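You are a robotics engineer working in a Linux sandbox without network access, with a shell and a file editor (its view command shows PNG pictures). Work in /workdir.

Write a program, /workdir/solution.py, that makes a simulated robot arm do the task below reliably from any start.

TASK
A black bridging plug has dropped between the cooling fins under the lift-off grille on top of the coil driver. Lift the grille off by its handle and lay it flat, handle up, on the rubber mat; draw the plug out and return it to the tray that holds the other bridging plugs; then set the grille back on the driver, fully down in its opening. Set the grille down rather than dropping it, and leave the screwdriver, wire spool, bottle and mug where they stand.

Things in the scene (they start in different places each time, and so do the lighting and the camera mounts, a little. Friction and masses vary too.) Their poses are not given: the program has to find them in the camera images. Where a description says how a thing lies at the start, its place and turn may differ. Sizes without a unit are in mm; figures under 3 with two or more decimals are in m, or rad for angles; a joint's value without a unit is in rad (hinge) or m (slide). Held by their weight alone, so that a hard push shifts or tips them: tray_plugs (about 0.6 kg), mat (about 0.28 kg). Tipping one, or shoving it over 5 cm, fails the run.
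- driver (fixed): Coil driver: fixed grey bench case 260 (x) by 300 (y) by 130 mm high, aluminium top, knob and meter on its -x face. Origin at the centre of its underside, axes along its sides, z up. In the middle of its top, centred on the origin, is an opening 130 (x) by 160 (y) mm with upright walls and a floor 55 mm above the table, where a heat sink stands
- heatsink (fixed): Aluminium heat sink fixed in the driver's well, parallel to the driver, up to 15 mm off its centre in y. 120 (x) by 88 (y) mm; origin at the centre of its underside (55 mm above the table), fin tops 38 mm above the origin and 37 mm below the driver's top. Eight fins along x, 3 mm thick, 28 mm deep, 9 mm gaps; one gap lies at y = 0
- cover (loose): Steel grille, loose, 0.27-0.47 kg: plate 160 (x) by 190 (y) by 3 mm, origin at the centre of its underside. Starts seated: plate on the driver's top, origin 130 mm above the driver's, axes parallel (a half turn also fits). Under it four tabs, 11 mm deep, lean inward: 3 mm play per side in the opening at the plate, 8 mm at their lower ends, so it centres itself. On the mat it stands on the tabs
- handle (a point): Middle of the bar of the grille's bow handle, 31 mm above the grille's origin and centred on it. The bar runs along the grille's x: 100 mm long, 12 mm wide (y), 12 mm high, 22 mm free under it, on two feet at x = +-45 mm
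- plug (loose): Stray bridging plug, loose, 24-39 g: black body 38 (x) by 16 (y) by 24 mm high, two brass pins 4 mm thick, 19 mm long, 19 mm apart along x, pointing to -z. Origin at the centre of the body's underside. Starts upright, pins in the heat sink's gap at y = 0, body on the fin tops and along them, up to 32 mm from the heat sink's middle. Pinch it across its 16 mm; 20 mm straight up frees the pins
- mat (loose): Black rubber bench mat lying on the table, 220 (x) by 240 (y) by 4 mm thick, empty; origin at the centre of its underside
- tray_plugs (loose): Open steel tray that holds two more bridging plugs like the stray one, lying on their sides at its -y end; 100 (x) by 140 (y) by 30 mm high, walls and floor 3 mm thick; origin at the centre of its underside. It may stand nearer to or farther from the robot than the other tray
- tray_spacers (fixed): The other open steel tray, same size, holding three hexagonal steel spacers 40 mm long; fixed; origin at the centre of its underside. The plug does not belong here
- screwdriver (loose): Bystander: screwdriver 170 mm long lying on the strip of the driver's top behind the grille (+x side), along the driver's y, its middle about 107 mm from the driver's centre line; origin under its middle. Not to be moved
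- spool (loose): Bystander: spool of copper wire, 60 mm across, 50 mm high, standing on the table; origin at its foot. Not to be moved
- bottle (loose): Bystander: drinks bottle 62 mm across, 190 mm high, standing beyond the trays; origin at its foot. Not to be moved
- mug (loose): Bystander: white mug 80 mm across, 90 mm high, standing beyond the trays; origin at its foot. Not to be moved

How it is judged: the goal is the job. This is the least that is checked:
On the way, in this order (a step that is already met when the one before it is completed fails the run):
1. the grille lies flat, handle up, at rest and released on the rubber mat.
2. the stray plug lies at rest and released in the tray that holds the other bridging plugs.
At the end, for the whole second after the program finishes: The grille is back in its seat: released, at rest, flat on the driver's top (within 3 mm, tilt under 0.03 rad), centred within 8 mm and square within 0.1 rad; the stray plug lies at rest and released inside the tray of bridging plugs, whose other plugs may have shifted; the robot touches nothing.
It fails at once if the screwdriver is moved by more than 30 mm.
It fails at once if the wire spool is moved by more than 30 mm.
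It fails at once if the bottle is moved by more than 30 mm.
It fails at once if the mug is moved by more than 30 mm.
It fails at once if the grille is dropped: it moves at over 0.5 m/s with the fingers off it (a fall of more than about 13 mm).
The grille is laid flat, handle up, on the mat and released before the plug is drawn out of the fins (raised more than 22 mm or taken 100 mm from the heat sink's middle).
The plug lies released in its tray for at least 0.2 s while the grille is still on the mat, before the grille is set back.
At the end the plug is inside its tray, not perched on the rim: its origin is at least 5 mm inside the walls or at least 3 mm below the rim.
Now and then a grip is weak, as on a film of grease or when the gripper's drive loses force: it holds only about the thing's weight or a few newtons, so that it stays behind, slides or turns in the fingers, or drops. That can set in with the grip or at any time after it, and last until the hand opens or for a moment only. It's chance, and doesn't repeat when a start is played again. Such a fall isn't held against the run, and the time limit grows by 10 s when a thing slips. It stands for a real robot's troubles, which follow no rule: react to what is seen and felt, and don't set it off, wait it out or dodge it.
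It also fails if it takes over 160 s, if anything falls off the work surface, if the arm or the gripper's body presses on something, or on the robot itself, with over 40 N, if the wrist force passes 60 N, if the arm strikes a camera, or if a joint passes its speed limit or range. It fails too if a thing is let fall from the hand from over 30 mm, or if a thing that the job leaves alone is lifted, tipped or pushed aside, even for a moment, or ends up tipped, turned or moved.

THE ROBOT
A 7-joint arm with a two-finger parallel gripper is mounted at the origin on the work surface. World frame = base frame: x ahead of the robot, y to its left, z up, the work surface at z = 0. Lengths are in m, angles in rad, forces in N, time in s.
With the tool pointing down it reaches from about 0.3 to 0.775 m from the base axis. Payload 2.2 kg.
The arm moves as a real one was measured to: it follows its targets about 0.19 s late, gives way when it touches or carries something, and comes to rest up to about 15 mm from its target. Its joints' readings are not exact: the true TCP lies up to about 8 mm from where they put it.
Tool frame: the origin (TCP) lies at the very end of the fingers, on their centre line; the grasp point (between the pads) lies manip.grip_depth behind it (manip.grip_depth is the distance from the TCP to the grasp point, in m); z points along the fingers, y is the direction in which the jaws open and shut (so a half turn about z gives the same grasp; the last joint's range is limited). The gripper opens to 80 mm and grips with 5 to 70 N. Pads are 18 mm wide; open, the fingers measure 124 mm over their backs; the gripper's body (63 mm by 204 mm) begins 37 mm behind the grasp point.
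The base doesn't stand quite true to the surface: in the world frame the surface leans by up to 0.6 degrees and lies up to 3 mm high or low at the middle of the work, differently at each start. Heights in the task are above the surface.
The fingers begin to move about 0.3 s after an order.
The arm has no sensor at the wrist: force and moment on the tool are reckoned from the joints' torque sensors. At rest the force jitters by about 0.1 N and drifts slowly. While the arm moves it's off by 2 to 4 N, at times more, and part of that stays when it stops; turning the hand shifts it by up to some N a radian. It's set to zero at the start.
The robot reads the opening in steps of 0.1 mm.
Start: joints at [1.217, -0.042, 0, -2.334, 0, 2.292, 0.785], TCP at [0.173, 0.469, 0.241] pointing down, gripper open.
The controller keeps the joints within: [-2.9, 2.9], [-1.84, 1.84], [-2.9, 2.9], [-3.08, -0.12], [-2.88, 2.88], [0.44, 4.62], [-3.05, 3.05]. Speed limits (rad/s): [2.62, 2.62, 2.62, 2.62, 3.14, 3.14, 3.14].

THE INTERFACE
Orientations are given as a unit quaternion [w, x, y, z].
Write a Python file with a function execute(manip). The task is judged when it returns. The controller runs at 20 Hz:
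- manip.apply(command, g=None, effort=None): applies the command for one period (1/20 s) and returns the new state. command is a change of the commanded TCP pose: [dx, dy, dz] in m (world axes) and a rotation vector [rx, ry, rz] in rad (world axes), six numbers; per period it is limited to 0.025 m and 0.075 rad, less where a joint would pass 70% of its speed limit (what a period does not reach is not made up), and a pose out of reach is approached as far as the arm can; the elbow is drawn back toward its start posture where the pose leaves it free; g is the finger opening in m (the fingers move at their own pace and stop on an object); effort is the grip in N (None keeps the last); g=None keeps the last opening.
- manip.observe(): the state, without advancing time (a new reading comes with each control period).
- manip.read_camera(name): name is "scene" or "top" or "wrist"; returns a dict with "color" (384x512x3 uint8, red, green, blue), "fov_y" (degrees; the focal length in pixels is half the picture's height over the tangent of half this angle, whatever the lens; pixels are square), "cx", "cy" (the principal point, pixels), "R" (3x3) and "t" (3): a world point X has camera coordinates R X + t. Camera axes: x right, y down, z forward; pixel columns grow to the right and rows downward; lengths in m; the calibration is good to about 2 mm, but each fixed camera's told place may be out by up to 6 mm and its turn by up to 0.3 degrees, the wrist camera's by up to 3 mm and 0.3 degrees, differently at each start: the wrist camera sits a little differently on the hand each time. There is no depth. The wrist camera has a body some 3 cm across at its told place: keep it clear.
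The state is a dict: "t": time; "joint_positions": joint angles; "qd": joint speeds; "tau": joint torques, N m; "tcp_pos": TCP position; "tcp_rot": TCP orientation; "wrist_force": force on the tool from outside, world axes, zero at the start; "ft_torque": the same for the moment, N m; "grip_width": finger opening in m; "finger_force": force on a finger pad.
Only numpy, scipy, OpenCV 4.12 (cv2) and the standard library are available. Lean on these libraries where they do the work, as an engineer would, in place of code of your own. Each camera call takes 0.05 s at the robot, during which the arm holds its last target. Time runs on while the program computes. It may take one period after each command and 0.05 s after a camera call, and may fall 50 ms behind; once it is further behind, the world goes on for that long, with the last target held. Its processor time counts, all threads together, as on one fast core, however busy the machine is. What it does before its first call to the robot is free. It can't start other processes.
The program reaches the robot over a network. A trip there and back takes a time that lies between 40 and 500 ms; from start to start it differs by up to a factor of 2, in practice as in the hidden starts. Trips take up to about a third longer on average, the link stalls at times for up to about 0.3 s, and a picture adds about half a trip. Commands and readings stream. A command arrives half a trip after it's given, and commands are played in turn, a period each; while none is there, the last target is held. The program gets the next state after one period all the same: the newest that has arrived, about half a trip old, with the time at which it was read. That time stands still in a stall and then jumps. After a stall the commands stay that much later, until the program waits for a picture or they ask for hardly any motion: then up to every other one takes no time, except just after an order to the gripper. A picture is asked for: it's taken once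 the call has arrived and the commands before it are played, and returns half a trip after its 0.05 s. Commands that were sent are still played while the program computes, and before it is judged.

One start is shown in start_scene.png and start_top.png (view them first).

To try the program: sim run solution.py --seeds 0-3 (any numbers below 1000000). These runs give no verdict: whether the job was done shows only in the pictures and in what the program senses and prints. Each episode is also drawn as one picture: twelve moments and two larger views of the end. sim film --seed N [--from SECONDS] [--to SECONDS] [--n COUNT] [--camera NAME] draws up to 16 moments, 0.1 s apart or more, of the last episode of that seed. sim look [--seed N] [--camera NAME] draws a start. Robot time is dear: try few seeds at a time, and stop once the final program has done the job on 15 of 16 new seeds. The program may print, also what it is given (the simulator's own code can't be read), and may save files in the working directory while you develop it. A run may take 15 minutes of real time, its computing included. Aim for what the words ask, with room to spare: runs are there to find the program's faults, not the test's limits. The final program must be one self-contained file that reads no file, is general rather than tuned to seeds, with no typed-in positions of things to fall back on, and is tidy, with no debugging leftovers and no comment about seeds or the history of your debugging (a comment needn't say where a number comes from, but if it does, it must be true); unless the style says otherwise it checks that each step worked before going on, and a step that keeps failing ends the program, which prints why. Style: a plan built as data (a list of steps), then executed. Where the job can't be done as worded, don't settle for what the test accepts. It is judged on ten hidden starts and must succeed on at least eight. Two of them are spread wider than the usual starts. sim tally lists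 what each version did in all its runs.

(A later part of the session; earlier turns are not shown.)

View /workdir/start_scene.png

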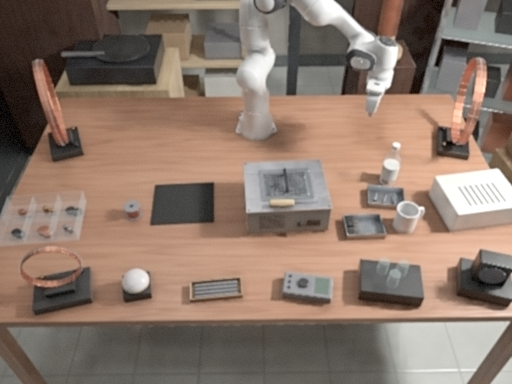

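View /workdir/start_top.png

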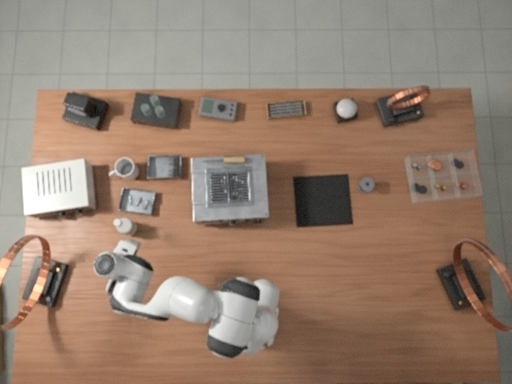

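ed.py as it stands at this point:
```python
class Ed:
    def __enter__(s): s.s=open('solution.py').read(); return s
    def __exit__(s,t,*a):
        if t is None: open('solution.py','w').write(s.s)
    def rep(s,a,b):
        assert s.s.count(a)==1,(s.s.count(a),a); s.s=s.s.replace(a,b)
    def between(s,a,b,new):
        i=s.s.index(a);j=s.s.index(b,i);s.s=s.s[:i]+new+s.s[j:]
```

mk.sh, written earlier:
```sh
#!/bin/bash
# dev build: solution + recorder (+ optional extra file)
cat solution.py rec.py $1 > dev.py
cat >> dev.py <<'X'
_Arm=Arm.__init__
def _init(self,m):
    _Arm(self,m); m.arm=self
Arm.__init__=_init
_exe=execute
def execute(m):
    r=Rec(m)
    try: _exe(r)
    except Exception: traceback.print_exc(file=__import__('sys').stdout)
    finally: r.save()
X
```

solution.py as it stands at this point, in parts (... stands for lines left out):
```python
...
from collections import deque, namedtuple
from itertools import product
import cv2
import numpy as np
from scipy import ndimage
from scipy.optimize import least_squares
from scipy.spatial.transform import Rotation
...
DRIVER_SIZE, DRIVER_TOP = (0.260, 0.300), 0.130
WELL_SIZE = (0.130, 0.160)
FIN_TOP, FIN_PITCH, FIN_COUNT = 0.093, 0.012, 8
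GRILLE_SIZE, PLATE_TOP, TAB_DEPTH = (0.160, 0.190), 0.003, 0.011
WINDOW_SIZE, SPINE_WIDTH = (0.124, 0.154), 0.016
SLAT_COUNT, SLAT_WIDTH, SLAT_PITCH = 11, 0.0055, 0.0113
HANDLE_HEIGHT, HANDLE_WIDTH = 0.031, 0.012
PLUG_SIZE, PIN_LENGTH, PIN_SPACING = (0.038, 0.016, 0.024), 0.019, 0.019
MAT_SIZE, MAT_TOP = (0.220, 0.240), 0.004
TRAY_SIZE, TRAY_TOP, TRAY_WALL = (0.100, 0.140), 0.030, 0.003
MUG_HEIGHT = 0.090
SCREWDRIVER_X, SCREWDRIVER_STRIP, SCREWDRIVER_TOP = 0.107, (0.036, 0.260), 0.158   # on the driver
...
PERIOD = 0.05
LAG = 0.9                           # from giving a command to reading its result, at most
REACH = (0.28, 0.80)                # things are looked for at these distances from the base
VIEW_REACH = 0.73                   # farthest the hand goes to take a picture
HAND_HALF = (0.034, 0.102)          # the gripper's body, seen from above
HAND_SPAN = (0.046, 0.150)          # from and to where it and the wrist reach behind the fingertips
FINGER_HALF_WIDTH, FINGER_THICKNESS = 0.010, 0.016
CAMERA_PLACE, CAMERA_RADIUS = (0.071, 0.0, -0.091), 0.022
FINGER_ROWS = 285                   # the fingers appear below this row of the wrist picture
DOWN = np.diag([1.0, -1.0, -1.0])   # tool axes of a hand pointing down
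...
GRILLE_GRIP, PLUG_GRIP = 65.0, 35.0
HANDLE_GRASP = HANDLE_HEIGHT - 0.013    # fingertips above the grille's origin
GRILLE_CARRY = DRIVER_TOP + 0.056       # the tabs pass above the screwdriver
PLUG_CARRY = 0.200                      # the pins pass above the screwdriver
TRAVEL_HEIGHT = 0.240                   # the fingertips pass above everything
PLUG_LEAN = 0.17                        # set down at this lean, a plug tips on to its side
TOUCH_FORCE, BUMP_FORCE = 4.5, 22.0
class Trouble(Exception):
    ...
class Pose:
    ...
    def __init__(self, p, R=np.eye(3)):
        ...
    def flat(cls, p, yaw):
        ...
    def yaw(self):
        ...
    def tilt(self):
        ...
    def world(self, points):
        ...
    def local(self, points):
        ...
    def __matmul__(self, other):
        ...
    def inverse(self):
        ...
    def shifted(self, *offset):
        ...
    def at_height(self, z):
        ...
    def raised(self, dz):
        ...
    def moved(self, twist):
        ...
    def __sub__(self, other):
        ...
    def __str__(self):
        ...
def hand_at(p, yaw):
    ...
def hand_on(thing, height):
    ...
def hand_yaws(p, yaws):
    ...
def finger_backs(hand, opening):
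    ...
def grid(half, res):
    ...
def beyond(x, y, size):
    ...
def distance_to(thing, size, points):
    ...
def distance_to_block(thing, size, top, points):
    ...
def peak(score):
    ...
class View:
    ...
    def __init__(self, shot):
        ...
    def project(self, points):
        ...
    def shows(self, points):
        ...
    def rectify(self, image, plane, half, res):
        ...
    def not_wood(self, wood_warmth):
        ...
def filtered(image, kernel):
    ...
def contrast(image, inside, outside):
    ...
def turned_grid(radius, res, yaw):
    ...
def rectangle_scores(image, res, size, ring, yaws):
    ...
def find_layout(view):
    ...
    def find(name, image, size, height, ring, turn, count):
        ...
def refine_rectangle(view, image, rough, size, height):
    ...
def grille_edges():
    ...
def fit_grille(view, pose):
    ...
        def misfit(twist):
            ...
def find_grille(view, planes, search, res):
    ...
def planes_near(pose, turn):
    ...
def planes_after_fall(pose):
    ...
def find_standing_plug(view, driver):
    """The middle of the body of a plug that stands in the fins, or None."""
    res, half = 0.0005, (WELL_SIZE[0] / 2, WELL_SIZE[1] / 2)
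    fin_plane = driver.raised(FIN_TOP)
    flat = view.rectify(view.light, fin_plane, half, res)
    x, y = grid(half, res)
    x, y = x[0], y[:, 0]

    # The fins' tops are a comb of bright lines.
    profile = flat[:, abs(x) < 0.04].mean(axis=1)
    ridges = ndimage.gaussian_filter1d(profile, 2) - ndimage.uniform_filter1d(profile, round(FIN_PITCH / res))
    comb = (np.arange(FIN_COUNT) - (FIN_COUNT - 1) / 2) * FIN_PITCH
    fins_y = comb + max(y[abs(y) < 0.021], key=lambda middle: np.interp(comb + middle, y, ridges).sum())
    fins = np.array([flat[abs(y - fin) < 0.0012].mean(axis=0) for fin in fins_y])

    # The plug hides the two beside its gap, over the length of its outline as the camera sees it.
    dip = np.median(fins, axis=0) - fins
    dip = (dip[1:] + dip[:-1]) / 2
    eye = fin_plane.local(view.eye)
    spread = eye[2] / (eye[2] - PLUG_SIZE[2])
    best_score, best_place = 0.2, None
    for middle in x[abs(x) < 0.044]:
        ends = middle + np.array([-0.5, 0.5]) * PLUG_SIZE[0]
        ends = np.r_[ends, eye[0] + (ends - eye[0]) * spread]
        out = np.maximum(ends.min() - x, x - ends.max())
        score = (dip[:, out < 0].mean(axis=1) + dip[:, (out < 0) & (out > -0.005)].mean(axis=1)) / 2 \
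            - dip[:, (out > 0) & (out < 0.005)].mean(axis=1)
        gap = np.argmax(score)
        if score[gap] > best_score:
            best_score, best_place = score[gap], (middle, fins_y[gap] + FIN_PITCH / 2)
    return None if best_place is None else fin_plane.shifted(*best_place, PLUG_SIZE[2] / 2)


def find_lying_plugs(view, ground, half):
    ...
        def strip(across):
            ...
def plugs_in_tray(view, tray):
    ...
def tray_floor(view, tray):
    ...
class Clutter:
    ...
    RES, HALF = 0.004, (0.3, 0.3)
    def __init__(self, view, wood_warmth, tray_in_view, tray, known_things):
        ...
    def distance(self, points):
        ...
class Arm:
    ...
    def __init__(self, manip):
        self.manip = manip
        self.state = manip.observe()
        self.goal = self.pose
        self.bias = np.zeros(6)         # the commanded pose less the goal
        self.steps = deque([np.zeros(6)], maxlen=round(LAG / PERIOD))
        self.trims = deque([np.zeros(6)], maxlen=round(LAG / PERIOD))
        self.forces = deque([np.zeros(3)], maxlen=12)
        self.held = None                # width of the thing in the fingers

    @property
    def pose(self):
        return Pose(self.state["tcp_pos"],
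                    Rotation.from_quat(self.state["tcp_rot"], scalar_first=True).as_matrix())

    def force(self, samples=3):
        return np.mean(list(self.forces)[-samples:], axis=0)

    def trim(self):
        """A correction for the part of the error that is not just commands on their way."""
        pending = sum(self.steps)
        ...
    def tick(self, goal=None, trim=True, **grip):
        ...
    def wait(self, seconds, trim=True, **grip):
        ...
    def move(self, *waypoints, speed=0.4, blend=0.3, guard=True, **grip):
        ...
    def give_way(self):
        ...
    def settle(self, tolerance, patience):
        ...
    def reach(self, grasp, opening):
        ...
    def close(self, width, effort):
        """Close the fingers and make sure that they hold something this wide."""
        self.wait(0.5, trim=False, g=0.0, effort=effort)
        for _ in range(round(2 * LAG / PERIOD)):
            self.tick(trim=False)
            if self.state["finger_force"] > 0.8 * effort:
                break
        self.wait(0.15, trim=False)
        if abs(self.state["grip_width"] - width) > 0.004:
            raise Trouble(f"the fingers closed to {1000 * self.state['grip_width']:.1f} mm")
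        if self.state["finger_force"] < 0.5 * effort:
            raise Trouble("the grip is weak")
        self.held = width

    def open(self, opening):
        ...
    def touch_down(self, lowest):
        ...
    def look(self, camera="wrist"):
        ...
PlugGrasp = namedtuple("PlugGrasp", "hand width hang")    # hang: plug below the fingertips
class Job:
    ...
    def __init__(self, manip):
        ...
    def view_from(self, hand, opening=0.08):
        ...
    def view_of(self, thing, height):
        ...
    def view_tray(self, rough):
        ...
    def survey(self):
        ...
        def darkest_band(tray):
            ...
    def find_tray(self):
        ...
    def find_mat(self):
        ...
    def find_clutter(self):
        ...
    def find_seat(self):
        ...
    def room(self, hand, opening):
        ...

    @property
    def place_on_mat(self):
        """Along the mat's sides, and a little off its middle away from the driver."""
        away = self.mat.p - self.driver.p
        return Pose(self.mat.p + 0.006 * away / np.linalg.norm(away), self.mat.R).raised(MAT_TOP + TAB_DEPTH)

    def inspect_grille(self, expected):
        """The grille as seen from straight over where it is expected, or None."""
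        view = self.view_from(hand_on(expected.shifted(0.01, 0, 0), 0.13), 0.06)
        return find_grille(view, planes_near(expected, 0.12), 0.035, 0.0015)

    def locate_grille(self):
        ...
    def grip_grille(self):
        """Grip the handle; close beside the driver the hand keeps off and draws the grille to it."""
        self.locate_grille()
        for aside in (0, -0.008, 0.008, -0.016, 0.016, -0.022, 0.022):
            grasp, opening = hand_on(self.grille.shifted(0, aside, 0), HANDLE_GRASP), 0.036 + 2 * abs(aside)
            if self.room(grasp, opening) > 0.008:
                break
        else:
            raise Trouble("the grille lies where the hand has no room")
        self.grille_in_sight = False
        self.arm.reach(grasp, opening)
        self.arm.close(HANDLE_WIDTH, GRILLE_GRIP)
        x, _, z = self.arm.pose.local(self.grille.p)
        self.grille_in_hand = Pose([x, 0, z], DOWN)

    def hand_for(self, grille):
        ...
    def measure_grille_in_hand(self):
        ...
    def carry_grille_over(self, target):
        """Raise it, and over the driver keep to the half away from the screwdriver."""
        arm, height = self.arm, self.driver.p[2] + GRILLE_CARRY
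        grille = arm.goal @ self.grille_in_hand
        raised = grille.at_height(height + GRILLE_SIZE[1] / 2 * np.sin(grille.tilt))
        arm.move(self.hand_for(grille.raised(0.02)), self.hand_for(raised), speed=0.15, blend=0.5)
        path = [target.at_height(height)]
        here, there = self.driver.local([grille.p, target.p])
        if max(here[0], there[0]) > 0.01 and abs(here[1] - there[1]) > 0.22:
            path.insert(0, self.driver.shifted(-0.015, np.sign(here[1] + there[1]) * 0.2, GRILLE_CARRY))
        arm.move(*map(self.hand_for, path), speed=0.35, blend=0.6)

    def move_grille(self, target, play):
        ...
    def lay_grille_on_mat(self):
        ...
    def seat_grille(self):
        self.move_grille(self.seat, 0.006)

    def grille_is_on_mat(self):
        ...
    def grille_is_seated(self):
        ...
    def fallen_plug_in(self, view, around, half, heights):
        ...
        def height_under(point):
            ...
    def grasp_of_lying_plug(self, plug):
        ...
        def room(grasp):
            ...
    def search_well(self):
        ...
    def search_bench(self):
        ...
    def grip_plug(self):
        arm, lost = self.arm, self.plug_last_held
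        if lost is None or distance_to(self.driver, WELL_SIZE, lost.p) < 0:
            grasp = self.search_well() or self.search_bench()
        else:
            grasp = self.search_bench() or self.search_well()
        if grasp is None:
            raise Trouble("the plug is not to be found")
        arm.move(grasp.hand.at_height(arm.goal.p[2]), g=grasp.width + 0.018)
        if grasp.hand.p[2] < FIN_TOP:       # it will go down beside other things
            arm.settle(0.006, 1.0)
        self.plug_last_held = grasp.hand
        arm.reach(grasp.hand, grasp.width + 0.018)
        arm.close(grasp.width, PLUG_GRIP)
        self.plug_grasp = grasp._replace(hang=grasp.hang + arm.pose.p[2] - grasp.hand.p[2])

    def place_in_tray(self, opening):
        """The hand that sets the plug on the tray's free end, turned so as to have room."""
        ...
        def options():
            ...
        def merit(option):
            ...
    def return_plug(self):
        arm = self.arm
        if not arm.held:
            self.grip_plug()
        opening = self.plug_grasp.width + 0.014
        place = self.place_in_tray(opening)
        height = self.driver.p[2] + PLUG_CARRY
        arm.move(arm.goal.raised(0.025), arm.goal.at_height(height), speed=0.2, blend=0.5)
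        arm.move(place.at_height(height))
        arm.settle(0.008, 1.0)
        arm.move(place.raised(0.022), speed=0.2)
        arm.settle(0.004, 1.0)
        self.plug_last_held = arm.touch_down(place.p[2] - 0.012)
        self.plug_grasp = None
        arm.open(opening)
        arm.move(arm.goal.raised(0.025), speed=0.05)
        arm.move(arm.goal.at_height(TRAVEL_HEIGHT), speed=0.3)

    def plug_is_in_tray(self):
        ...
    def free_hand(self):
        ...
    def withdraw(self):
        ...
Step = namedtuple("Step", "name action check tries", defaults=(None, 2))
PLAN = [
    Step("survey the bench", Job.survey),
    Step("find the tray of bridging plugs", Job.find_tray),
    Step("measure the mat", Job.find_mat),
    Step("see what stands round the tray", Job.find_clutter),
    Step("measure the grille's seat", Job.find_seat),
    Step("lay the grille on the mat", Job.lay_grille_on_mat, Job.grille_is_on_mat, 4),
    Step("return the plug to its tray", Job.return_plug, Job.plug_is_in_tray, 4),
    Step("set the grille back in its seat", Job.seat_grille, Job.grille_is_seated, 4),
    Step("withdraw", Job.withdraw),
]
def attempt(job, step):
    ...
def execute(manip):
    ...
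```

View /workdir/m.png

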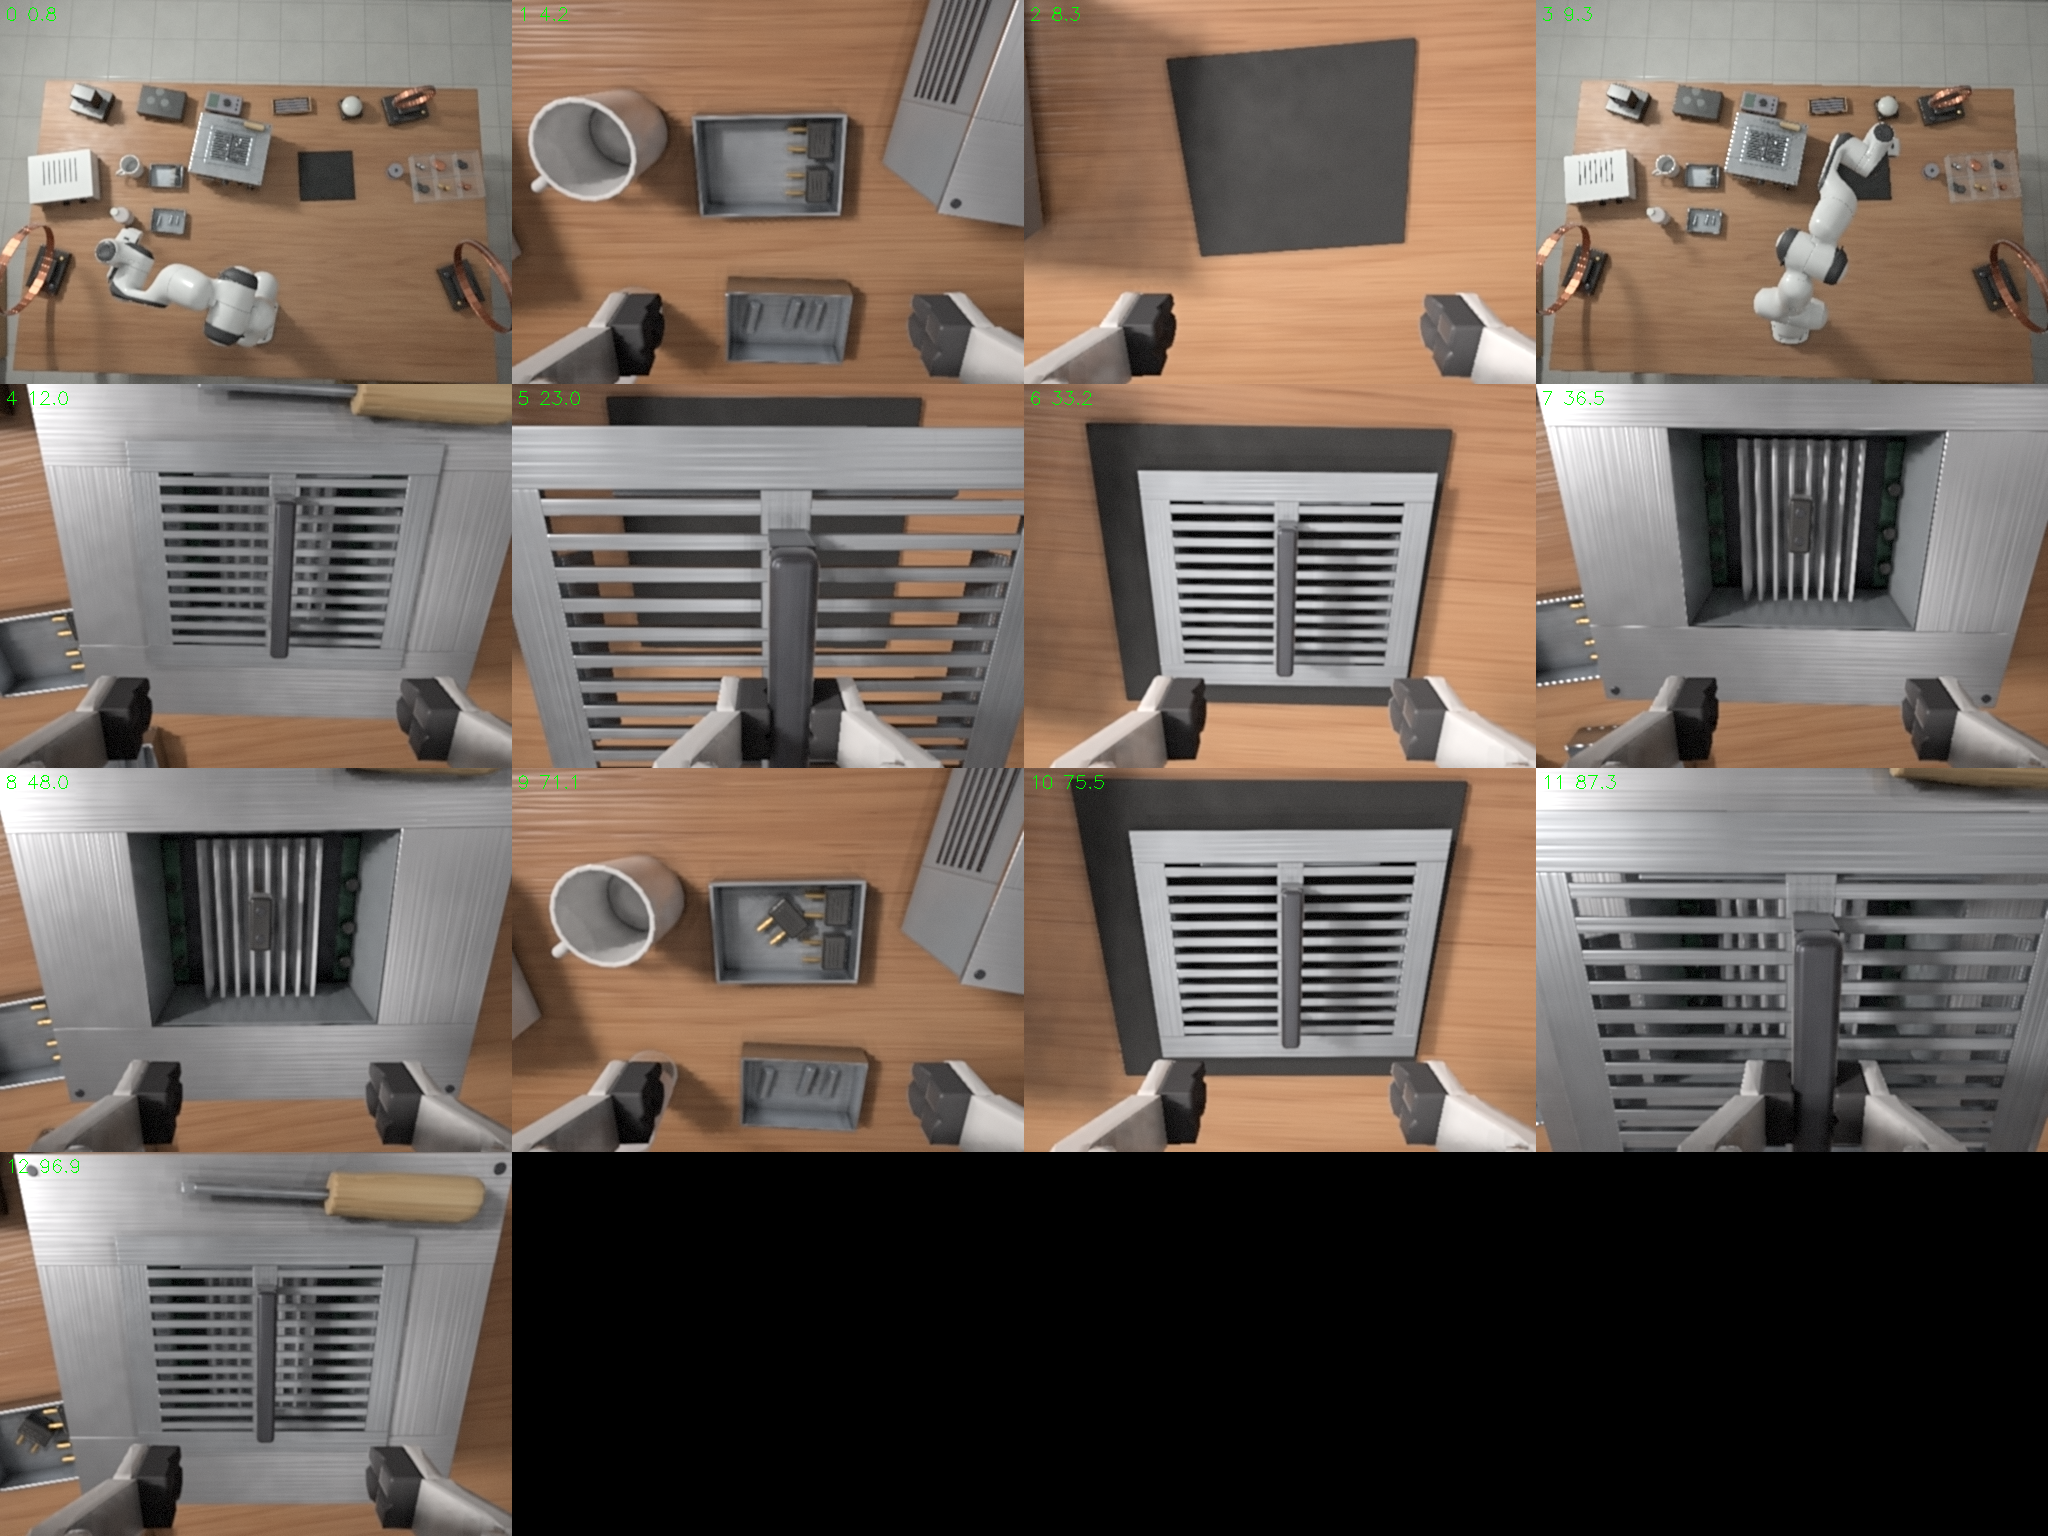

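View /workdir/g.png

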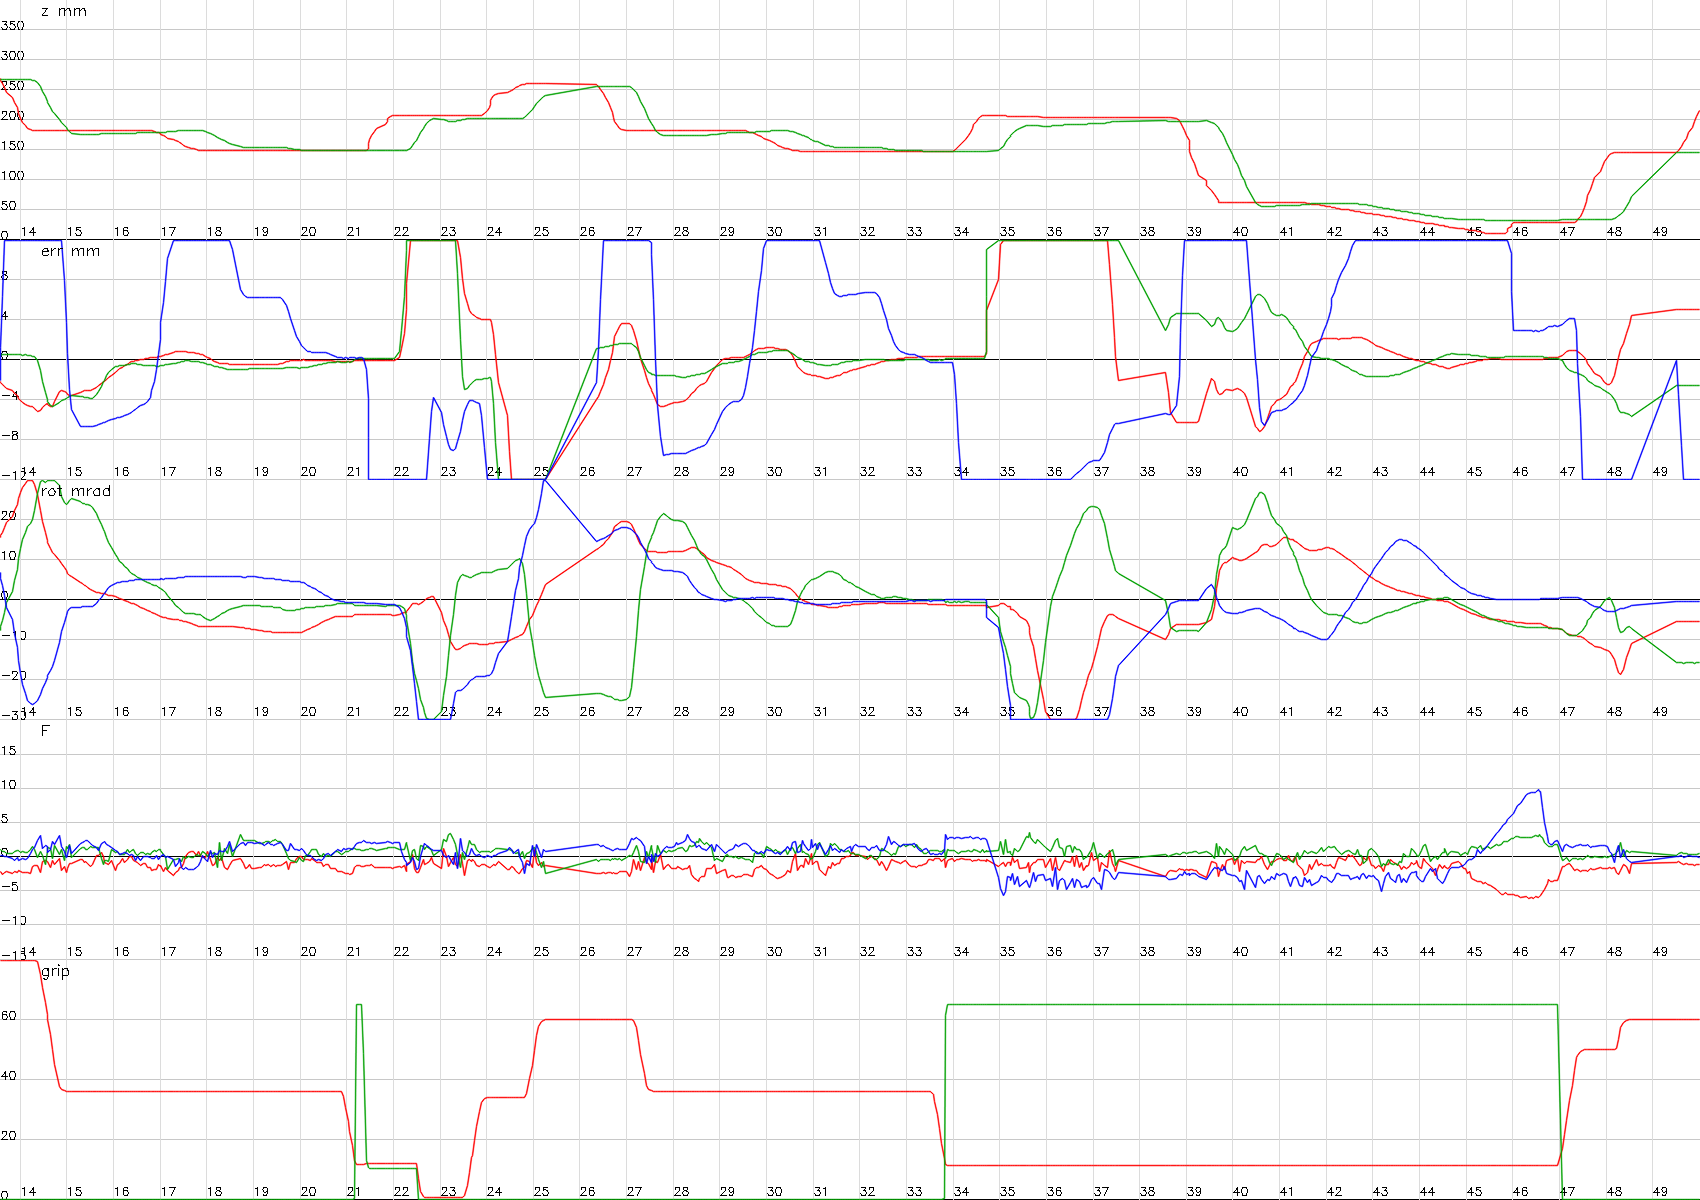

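```bash
cd /workdir; cat > t4.py <<'E'
from solution import *
import pickle
np.set_printoptions(precision=4,suppress=True,linewidth=170)
def load(n): return pickle.load(open('data/run%03d.pkl'%n,'rb'))
def hand(s): return Pose(s['tcp_pos'],Rotation.from_quat(s['tcp_rot'],scalar_first=True).as_matrix())
def show(P): return None if P is None else (P.p,Rotation.from_matrix(P.R).as_euler('xyz'))
if __name__=='__main__':
  ims=[]
  for n,i,D in [(0,10,(.6216,.132,.0075,-.17)),(1,9,(.619,.152,.003,.2)),(2,7,(.635,.111,.009,-.15)),(2,8,(.635,.111,.009,-.15)),(3,8,(.544,.141,.005,-.11)),(4,8,(.579,.141,-.001,-.17))]:
    l,p=load(n);v=View(p[i][1]);D=Pose.flat(D[:3],D[3]);q=find_standing_plug(v,D);print(q and D.local(q.p))
    ims.append(v.rectify(np.float32(p[i][1]['color'][...,::-1]),D.raised(.093),(.07,.07),.00028)*1.4)
    if q: cv2.polylines(ims[-1],[np.int32(D.local(np.array([v.eye+(P-v.eye)*(v.eye[2]-D.p[2]-.093)/(v.eye[2]-P[2]) for P in q.world([[a*.019,b*.008,.012] for a,b in[(1,1),(1,-1),(-1,-1),(-1,1)]])]))[:,:2]/.00028+250)],True,(0,0,255))
  cv2.imwrite('m.png',np.clip(np.vstack([np.hstack(ims[:3]),np.hstack(ims[3:])]),0,255).astype(np.uint8))
  l,p=load(3)
  for a in l:
    s=a[3]
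    if 18<s['t']<20.5: print(round(s['t'],2),s['tcp_pos'][2].round(4),s['grip_width'],round(s['finger_force'],1),s['wrist_force'][2].round(1))
E
python3 t4.py
```

View /workdir/m.png

```text
[0.0185 0.012  0.105 ]
[-0.0065 -0.0005  0.105 ]
[-0.0355  0.038   0.105 ]
[0.0055 0.002  0.105 ]
[-0.024  -0.0065  0.105 ]
[-0.024   0.0135  0.105 ]
18.04 0.1545 0.035964 0.0 0.7
18.07 0.1544 0.035964 0.0 0.3
18.12 0.1543 0.035964 0.0 0.8
18.17 0.1542 0.035964 0.0 0.4
18.24 0.1542 0.035964 0.0 -0.2
18.29 0.1541 0.035964 0.0 0.2
18.34 0.1541 0.035964 0.0 0.5
18.38 0.1541 0.035964 0.0 0.7
18.43 0.1541 0.035964 0.0 1.0
18.48 0.1541 0.035964 0.0 0.9
18.54 0.1541 0.035964 0.0 0.5
18.59 0.1541 0.035964 0.0 0.7
18.64 0.1541 0.03441 0.0 0.7
18.69 0.1541 0.030525 0.0 0.7
18.74 0.1541 0.025974 0.0 0.8
18.78 0.1541 0.021978 0.0 0.8
18.83 0.1541 0.016983 0.0 1.0
18.88 0.1541 0.011988 0.8 1.5
18.94 0.1541 0.011544 65.0 2.5
18.99 0.1541 0.011544 65.0 2.3
19.04 0.1541 0.011544 65.0 2.1
19.05 0.1541 0.011544 65.0 2.4
19.07 0.1541 0.011544 65.0 2.2
19.12 0.1541 0.011655 38.1 2.5
19.17 0.1541 0.011766 32.9 2.2
19.18 0.1541 0.011766 32.5 2.3
19.23 0.1541 0.011766 32.3 2.5
19.28 0.1541 0.011766 32.2 2.4
19.4 0.1541 0.011766 32.2 2.5
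19.45 0.1541 0.011766 32.2 2.7
19.52 0.1541 0.011766 32.2 2.5
19.57 0.1541 0.011766 32.2 2.6
19.64 0.1541 0.011766 32.2 2.5
19.69 0.1541 0.011766 32.2 1.1
19.74 0.1542 0.011766 32.2 -0.7
19.76 0.1543 0.011766 32.2 -1.3
19.81 0.1546 0.011766 32.2 -2.4
19.86 0.156 0.011766 32.2 -2.8
19.94 0.1612 0.011766 32.2 -3.9
19.99 0.1658 0.011544 32.2 -4.4
20.03 0.1704 0.010989 32.2 -3.4
20.08 0.177 0.004329 0.0 0.1
20.13 0.1847 0.001554 0.0 1.0
20.17 0.19 0.000777 0.0 -0.2
20.22 0.1972 0.000444 0.0 0.2
20.27 0.2031 0.000444 0.0 1.5
20.31 0.2066 0.000444 0.0 0.7
20.36 0.2094 0.000444 0.0 0.1
20.41 0.2107 0.000444 0.0 2.1
20.48 0.2107 0.000444 0.0 0.2
```

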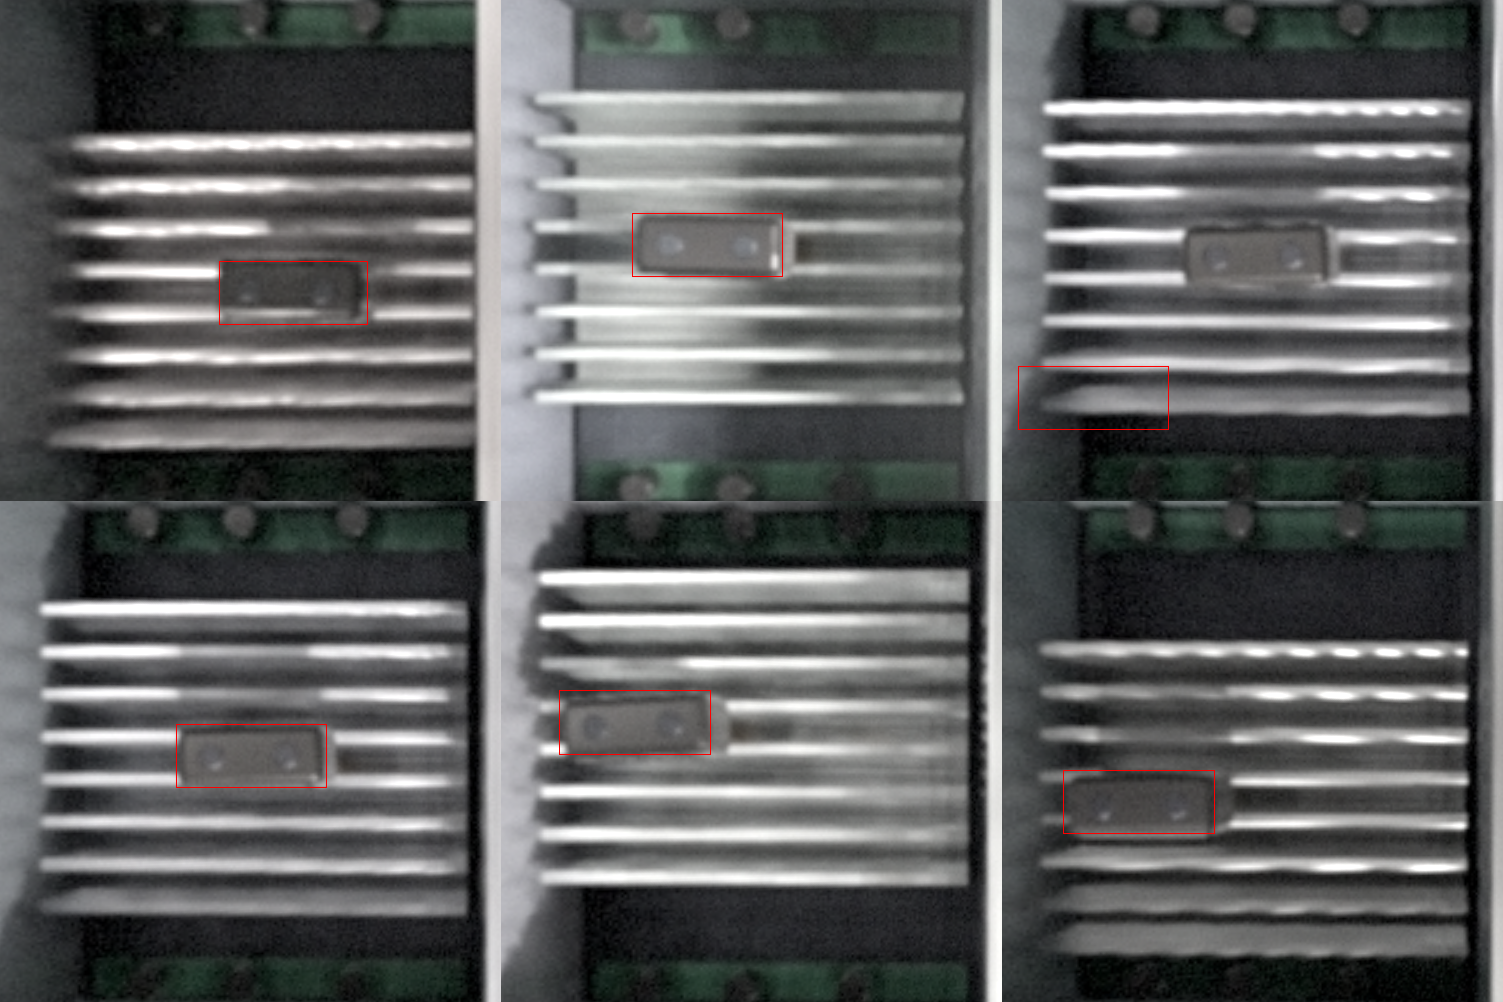

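```bash
cd /workdir; python3 - <<'E'
from ed import Ed
with Ed() as e:
    e.between("    fins = np.array([flat","    eye = fin_plane",'''    fins, gaps = (np.array([flat[abs(y - line) < 0.0012].mean(axis=0) for line in lines])
                  for lines in (fins_y, fins_y[:-1] + FIN_PITCH / 2))

    # Over the length of its outline the plug darkens two fins and blots out the gap between them.
    beside = (fins[1:] + fins[:-1]) / 2
    dip = (np.median(fins, axis=0) - beside) + (gaps - beside)
    dip -= np.median(dip, axis=1, keepdims=True)
    unlikely = 0.3 * (np.arange(FIN_COUNT - 1) != FIN_COUNT // 2 - 1)   # it starts in the middle gap
''')
    e.rep("""            - dip[:, (out > 0) & (out < 0.005)].mean(axis=1)
""","""            - dip[:, (out > 0) & (out < 0.005)].mean(axis=1) - unlikely
""")
    e.rep("best_score, best_place = 0.2, None","best_score, best_place = 0.25, None")
E
sed 's/^    return None if best_place is None/    print(round(best_score,2),end=" "); return None if best_place is None/; s/- unlikely$/- unlikely*UN/' solution.py > sol_dbg.py; echo "UN=1" >> sol_dbg.py; sed 's/from solution/from sol_dbg/' t4.py > t4d.py; python3 t4d.py | head -6;  echo "UN=-3*(np.arange(7)==3)+0
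import numpy as _n
" >/dev/null; sed -i 's/- unlikely\*UN/- 9*(unlikely==0)/; s/= 0.25, None/= -1, None/' sol_dbg.py;  python3 t4d.py | head -6
cat > t5.py <<'E'
from t4 import *
import solution as S
runs={1:((6,13),(8,11),(7,12)),2:((4,12),(6,10),(5,11)),3:((4,5,13),(7,11),(6,12)),4:((4,5,13),(7,11),(6,12))}
seat={1:(.619,.152,.133,.2),2:(.635,.111,.139,-.15),3:(.544,.141,.135,-.11),4:(.579,.141,.129,-.17)}
mat={1:(.408,-.332,.018,0),2:(.554,-.318,.021,.08),3:(.592,-.35,.023,.12),4:(.379,-.343,.014,.03)}
for n,(a,b,c) in runs.items():
    l,p=load(n);print(n,len(p))
    for ids,P in((a,seat[n]),(b,mat[n])):
        for i in ids:
            if i>=len(p): continue
            v=View(p[i][1]);g=find_grille(v,planes_near(Pose.flat(P[:3],P[3]),.04),.02,.0015);print('  ',i,show(g),g and round(fit_grille(v,g)[1],2))
    for i in c:
        if i>=len(p): continue
        v=View(p[i][1]);H=hand(p[i][2]);g,s=fit_grille(v,H@Pose([0,0,.018],DOWN));print('   h',i,show(Pose([0,0,0],DOWN)@H.inverse()@g),round(s,2))
E
python3 t5.py
```

```text
0.85 [0.0185 0.012  0.105 ]
0.92 [-0.0065 -0.0005  0.105 ]
0.98 [0.006 0.002 0.105]
1.04 [0.006 0.002 0.105]
1.25 [-0.024  -0.0065  0.105 ]
0.98 [-0.0235  0.0135  0.105 ]
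0.7 [ 0.0185 -0.      0.105 ]
0.44 [-0.0085 -0.0125  0.105 ]
0.61 [ 0.005 -0.01   0.105]
0.7 [ 0.004 -0.01   0.105]
0.63 [-0.0235  0.0055  0.105 ]
0.58 [-0.015   0.0015  0.105 ]
1 14
   6 (array([0.6188, 0.1524, 0.1327]), array([-0.0093, -0.0155,  0.2016])) 1.0
   13 (array([0.6218, 0.1497, 0.1326]), array([-0.0069, -0.0168,  0.2017])) 0.99
   8 (array([ 0.408 , -0.3322,  0.0184]), array([-0.0178, -0.0037,  0.0012])) 0.98
   11 (array([ 0.4084, -0.3317,  0.0187]), array([-0.0182, -0.0035,  0.0017])) 1.0
   h 7 (array([-0.0022,  0.0041, -0.0201]), array([ 0.0144, -0.0439, -0.038 ])) 0.22
   h 12 (array([-0.0021,  0.004 , -0.022 ]), array([ 0.0081, -0.0042, -0.0025])) 0.95
2 13
   4 (array([0.6355, 0.111 , 0.1385]), array([-0.0092, -0.031 , -0.1474])) 0.91
   12 (array([0.6377, 0.1101, 0.1385]), array([-0.0124, -0.0315, -0.1498])) 0.92
   6 (array([ 0.5535, -0.318 ,  0.0213]), array([-0.0205, -0.0181,  0.0841])) 1.0
   10 (array([ 0.5537, -0.3174,  0.0219]), array([-0.0203, -0.0169,  0.0854])) 0.99
   h 5 (array([-0.002 ,  0.001 , -0.0221]), array([ 0.0008, -0.0012, -0.0004])) 0.86
   h 11 (array([-0.0031, -0.0004, -0.0235]), array([-0.0053,  0.0007,  0.001 ])) 0.89
3 13
   4 (array([0.5443, 0.1408, 0.1354]), array([-0.0122, -0.0328, -0.107 ])) 0.97
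   5 (array([0.5451, 0.1405, 0.136 ]), array([-0.0078, -0.032 , -0.1077])) 0.97
   7 (array([ 0.592 , -0.3503,  0.023 ]), array([-0.0251, -0.0156,  0.1209])) 0.96
   11 None None
   h 6 (array([-0.0028,  0.0004, -0.021 ]), array([-0.0049, -0.0023,  0.0004])) 0.95
   h 12 (array([ 0.002 , -0.0004, -0.0176]), array([ 0.0567, -0.0655, -0.0424])) 0.16
4 13
   4 (array([0.5786, 0.1413, 0.1293]), array([-0.0096, -0.028 , -0.1663])) 0.98
   5 (array([0.5785, 0.1399, 0.1292]), array([-0.0159, -0.028 , -0.1697])) 0.95
   7 (array([ 0.3788, -0.3435,  0.0138]), array([-0.0267, -0.0102,  0.0255])) 0.99
   11 None None
   h 6 (array([ 0.0009,  0.001 , -0.0204]), array([ 0.0404, -0.0154, -0.0194])) 0.48
   h 12 (array([ 0.0037, -0.0057, -0.01  ]), array([-0.0042, -0.1182,  0.0044])) 0.17
```

```bash
cd /workdir; cat > t6.py <<'E'
from t4 import *
for n in (1,2,3,4):
    l,p=load(n);S=[a[3] for a in l];ff=np.array([s['finger_force']>8 and s['grip_width']<.013 for s in S]);d=np.diff(ff*1)
    for a,b in zip(np.where(d==1)[0],np.where(d==-1)[0]):
        k=a+np.argmax([s['wrist_force'][2] for s in S[a:b]])
        print(n,'grip',S[a+2]['t'],S[a+2]['tcp_pos'],'contact',S[k]['t'],S[k]['tcp_pos'],S[k]['wrist_force'])
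    for i,(nm,c,s) in enumerate(p):
        if nm=='wrist' and s['grip_width']<.013:
            v=View(c);H=hand(s);g,sh=max((fit_grille(v,H@Pose([x,y,z],DOWN)) for x in(-.003,0,.003) for y in(-.003,0,.003) for z in(.018,.022)),key=lambda r:r[1]);print('   h',i,s['t'],show(Pose([0,0,0],DOWN)@H.inverse()@g),round(sh,2),H.local(v.eye))
        elif nm=='wrist' and i in(2,4): print('   cam',hand(s).local(View(c).eye))
E
python3 t6.py
```

```text
1 grip 25.8417 [0.6183 0.1522 0.1509] contact 37.8083 [ 0.4094 -0.3312  0.0365] [-8.4477  5.2962 11.1425]
1 grip 78.9083 [ 0.4079 -0.3317  0.0369] contact 90.9917 [0.6196 0.1495 0.1509] [-9.7745 -0.2715 10.5553]
   cam [ 0.0711 -0.0067 -0.0917]
   cam [ 0.0706 -0.0063 -0.0912]
   h 7 30.3833 (array([-0.0052,  0.0048, -0.0211]), array([0.0025, 0.0107, 0.0027])) 0.96 [ 0.0685 -0.0087 -0.088 ]
   h 12 84.45 (array([-0.0021,  0.004 , -0.022 ]), array([ 0.0078, -0.0045, -0.0025])) 0.95 [ 0.0685 -0.0083 -0.088 ]
2 grip 19.0417 [0.6328 0.111  0.1569] contact 30.5833 [ 0.5521 -0.3135  0.0404] [-3.4889  2.9808  6.9374]
2 grip 82.0583 [ 0.554  -0.3161  0.041 ] contact 94.175 [0.6359 0.1127 0.1578] [-4.2093  0.6155  6.6869]
   cam [ 0.07   -0.006  -0.0914]
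   cam [ 0.0708 -0.0067 -0.0909]
   h 5 23.0417 (array([-0.002 ,  0.0009, -0.0221]), array([ 0.0015, -0.0006, -0.0008])) 0.87 [ 0.0693 -0.0083 -0.0873]
   h 11 87.2583 (array([-0.0031, -0.0004, -0.0236]), array([-0.0044, -0.0006,  0.0004])) 0.89 [ 0.0684 -0.0059 -0.0869]
3 grip 18.9917 [0.5437 0.1413 0.1541] contact 19.45 [0.5437 0.1413 0.1541] [-1.8239  1.7919  2.6708]
3 grip 30.2167 [0.5444 0.1412 0.1547] contact 41.2333 [ 0.5932 -0.3472  0.0432] [-7.8363  5.4642  5.5366]
3 grip 79.5583 [ 0.5923 -0.3487  0.0417] contact 92.375 [0.5441 0.1414 0.1538] [-5.5493  1.4442  6.9936]
   cam [ 0.0697 -0.0061 -0.0911]
   cam [ 0.0709 -0.0068 -0.0914]
   h 6 34.25 (array([-0.0028,  0.0005, -0.0209]), array([-0.0085,  0.001 ,  0.0017])) 0.98 [ 0.0701 -0.0073 -0.0893]
   h 11 84.425 (array([-0.0012, -0.0001, -0.0192]), array([-0.0019,  0.0025,  0.0004])) 0.82 [ 0.07   -0.0061 -0.0901]
4 grip 21.2667 [0.578  0.1416 0.1474] contact 21.3667 [0.578  0.1417 0.1474] [-1.4392  0.8579  2.3735]
4 grip 33.8833 [0.5783 0.1404 0.1469] contact 46.5417 [ 0.3809 -0.3391  0.0313] [-6.055   2.9366  9.803 ]
4 grip 87.475 [ 0.3793 -0.3419  0.0325] contact 101.6167 [0.5791 0.1417 0.1476] [-10.3056  -1.235   10.1663]
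   cam [ 0.0712 -0.007  -0.0911]
   cam [ 0.0702 -0.008  -0.091 ]
   h 6 38.5083 (array([-0.0064,  0.0028, -0.0207]), array([0.0052, 0.0131, 0.0042])) 0.89 [ 0.0676 -0.009  -0.0877]
   h 11 93.1667 (array([-0.0038, -0.0033, -0.0228]), array([-0.0038,  0.0048,  0.008 ])) 0.8 [ 0.0672 -0.0072 -0.0869]
```

```bash
cd /workdir; python3 - <<'E'
from ed import Ed
with Ed() as e:
    e.rep("""        self.held = None                # width of the thing in the fingers
""","""        self.held = None                # width of the thing in the fingers
        self.effort = 0.0
""")
    e.rep("""        self.wait(0.5, trim=False, g=0.0, effort=effort)
""","""        self.effort = effort
        self.wait(0.5, trim=False, g=0.0, effort=effort)
""")
    e.rep("""            if self.state["finger_force"] > 0.8 * effort:
                break""","""            if self.grips_firmly:
                break""")
    e.rep("""        if self.state["finger_force"] < 0.5 * effort:
            raise Trouble("the grip is weak")
        self.held = width
""","""        if not self.grips_firmly:
            raise Trouble("the grip is weak")
        self.held = width

    def draw(self, height):
        \"\"\"Ease the held thing up out of where it sits; put it back if the grip is felt to fail.\"\"\"
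        start = self.goal
        for dz in np.arange(0, height, 0.022 * PERIOD):
            self.tick(start.raised(dz))
            if not self.grips_firmly:
                self.move(start, speed=0.05)
                self.wait(0.3, trim=False)
                self.held = None
                raise Trouble("the grip went weak")
""")
    e.rep("""    def force(self""","""    @property
    def grips_firmly(self):
        return self.state["finger_force"] > 0.75 * self.effort

    def force(self""")
    e.rep("""        self.grille_in_hand = Pose([x, 0, z], DOWN)
""","""        self.grille_in_hand = Pose([x, 0, z], DOWN)
        self.arm.draw(0.018)
""")
    e.rep("arm.move(self.hand_for(grille.raised(0.02)), self.hand_for(raised), speed=0.15, blend=0.5)","arm.move(self.hand_for(raised), speed=0.2)")
    e.rep("""grasp.hand.p[2])

    def place_in_tray""","""grasp.hand.p[2])
        arm.draw(0.022)

    def place_in_tray""")
    e.rep("arm.move(arm.goal.raised(0.025), arm.goal.at_height(height), speed=0.2, blend=0.5)","arm.move(arm.goal.at_height(height), speed=0.2)")
    e.between('        """Along the mat\'s sides',"    def inspect_grille","        return self.mat.raised(MAT_TOP + TAB_DEPTH)\n\n")
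    e.rep("self.seat, 0.006","self.seat, 0.004")
E
cat > inj.py <<'E'

# fault injection: open the jaws for a moment when the goal passes a chosen place
_jinit=Job.__init__
def _ji(self,m):
    _jinit(self,m); m.job=self
Job.__init__=_ji
_app=Rec.apply
def _apply(s,c,g=None,effort=None):
    j=s.job; a=j.arm
    if not hasattr(s,'todo'): s.todo=None; s.n=0
    if j.seat is not None and s.todo is None:
        s.todo=dict(min(CASES.items(),key=lambda kv:np.hypot(*(j.driver.p[:2]-kv[0])))[1])
    if s.n>0:
        s.n-=1; g=0.0 if s.n==0 else None
    elif a.held and s.todo:
        k='g' if j.grille_in_hand is not None else 'p'
        L=j.driver.local(a.goal.p)
        if k in s.todo and s.todo[k](L,j):
            del s.todo[k]; s.n=5; g=a.held+.014; print('INJECT',k,L.round(3),a.state['t'])
    return _app(s,c,g,effort)
Rec.apply=_apply
CASES={(.555,.065):dict(g=lambda L,j:L[1]<-.01,p=lambda L,j:L[2]>.135),     #2
       (.62,.015):dict(g=lambda L,j:L[1]<-.12,p=lambda L,j:L[1]>.05),      #3
       (.605,-.055):dict(g=lambda L,j:L[1]<-.22,p=lambda L,j:L[1]>.15)}    #4
E
./mk.sh inj.py; sim run dev.py --seeds 2-4
```

```text
seed 2: ran (115.13 s, 3.38 s of it while the program computed)
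  peaks (forces smoothed over 0.04 s; joint_speed as a share of its limit): {'wrist_N': 9.7, 'joint_speed': 0.32}
  printed:
      0.8 s  survey the bench: done
      3.8 s  find the tray of bridging plugs: done
      7.6 s  measure the mat: done
      8.6 s  see what stands round the tray: done
    driver at [0.561 0.058 0.002], turned -0.14, tilted 0.00
    mat at [ 0.606 -0.257  0.002], turned 0.07, tilted 0.00
    tray at [0.466 0.361 0.002], turned 0.02, tilted 0.00
     10.8 s  measure the grille's seat: done
    INJECT g [-0.001 -0.01   0.207] 19.9417
    grille at [0.557 0.025 0.139], turned -0.10, tilted 0.08
     32.4 s  lay the grille on the mat: it slipped out of the fingers
    grille at [ 0.606 -0.263  0.012], turned 0.06, tilted 0.02
     52.3 s  lay the grille on the mat: done
    plug standing at [0.534 0.071 0.107], turned -0.14, tilted 0.00
    64 mm of room for the hand at the tray
    INJECT p [-0.029  0.009  0.138] 63.2417
     65.7 s  return the plug to its tray: it slipped out of the fingers
    plug standing at [0.543 0.069 0.107], turned -0.14, tilted 0.00
    64 mm of room for the hand at the tray
     88.9 s  return the plug to its tray: done
    grille at [ 0.606 -0.262  0.012], turned 0.06, tilted 0.02
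    grille at [0.564 0.056 0.132], turned -0.15, tilted 0.02
    113.3 s  set the grille back in its seat: done
    113.5 s  withdraw: done
    data/run006.pkl
seed 3: ran (145.64 s, 25.01 s of it while the program computed)
  peaks (forces smoothed over 0.04 s; joint_speed as a share of its limit): {'wrist_N': 9.4, 'joint_speed': 0.29}
  printed:
      0.8 s  survey the bench: done
      3.9 s  find the tray of bridging plugs: done
      7.7 s  measure the mat: done
      8.7 s  see what stands round the tray: done
    driver at [0.627 0.009 0.003], turned 0.06, tilted 0.00
    mat at [ 0.481 -0.314  0.003], turned 0.05, tilted 0.00
    tray at [0.46  0.31  0.003], turned 0.08, tilted 0.00
     11.2 s  measure the grille's seat: done
    INJECT g [-0.065 -0.123  0.206] 20.325
    grille at [ 0.571 -0.252  0.015], turned 0.12, tilted 0.03
     29.8 s  lay the grille on the mat: it slipped out of the fingers
    grille at [ 0.516 -0.314  0.015], turned 0.05, tilted 0.02
     49.3 s  lay the grille on the mat: its check does not hold
    grille at [ 0.481 -0.317  0.014], turned 0.06, tilted 0.02
     68.6 s  lay the grille on the mat: done
    plug standing at [0.607 0.008 0.108], turned 0.06, tilted 0.00
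    81 mm of room for the hand at the tray
    INJECT p [-0.046  0.06   0.2  ] 79.125
     83.4 s  return the plug to its tray: it slipped out of the fingers
    101.4 s  return the plug to its tray: the plug is not to be found
    plug standing at [0.608 0.008 0.108], turned 0.06, tilted 0.00
    124.4 s  return the plug to its tray: the fingers closed to 0.4 mm
    143.9 s  return the plug to its tray: the plug is not to be found
    giving up: cannot return the plug to its tray: the plug is not to be found
    data/run007.pkl
seed 4: ran (51.47 s, 3.45 s of it while the program computed)
  peaks (forces smoothed over 0.04 s; joint_speed as a share of its limit): {'wrist_N': 5.44, 'joint_speed': 0.37}
  printed:
      1.0 s  survey the bench: done
      4.4 s  find the tray of bridging plugs: done
      9.2 s  measure the mat: done
     10.4 s  see what stands round the tray: done
    driver at [ 0.616 -0.059  0.003], turned -0.14, tilted 0.00
    mat at [ 0.56  -0.435  0.003], turned 0.16, tilted 0.00
    tray at [0.6   0.405 0.003], turned 0.08, tilted 0.00
     13.1 s  measure the grille's seat: done
    INJECT g [-0.001 -0.237  0.205] 23.1583
    the grille's pose in the hand cannot be seen: going by the grasp
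    grille at [ 0.559 -0.294  0.026], turned 0.02, tilted 0.18
     39.9 s  lay the grille on the mat: it slipped out of the fingers
    grille at [ 0.559 -0.294  0.026], turned 0.02, tilted 0.17
     43.2 s  lay the grille on the mat: the grille lies where the hand has no room
    grille at [ 0.559 -0.294  0.026], turned 0.02, tilted 0.18
     46.4 s  lay the grille on the mat: the grille lies where the hand has no room
    grille at [ 0.559 -0.294  0.026], turned 0.02, tilted 0.18
     49.8 s  lay the grille on the mat: the grille lies where the hand has no room
    giving up: cannot lay the grille on the mat: the grille lies where the hand has no room
    data/run005.pkl
seed 2 drawn, picture: /workdir/pics/film_9_2.png
seed 3 drawn, picture: /workdir/pics/film_9_3.png
seed 4 drawn, picture: /workdir/pics/film_9_4.png
3 run
```

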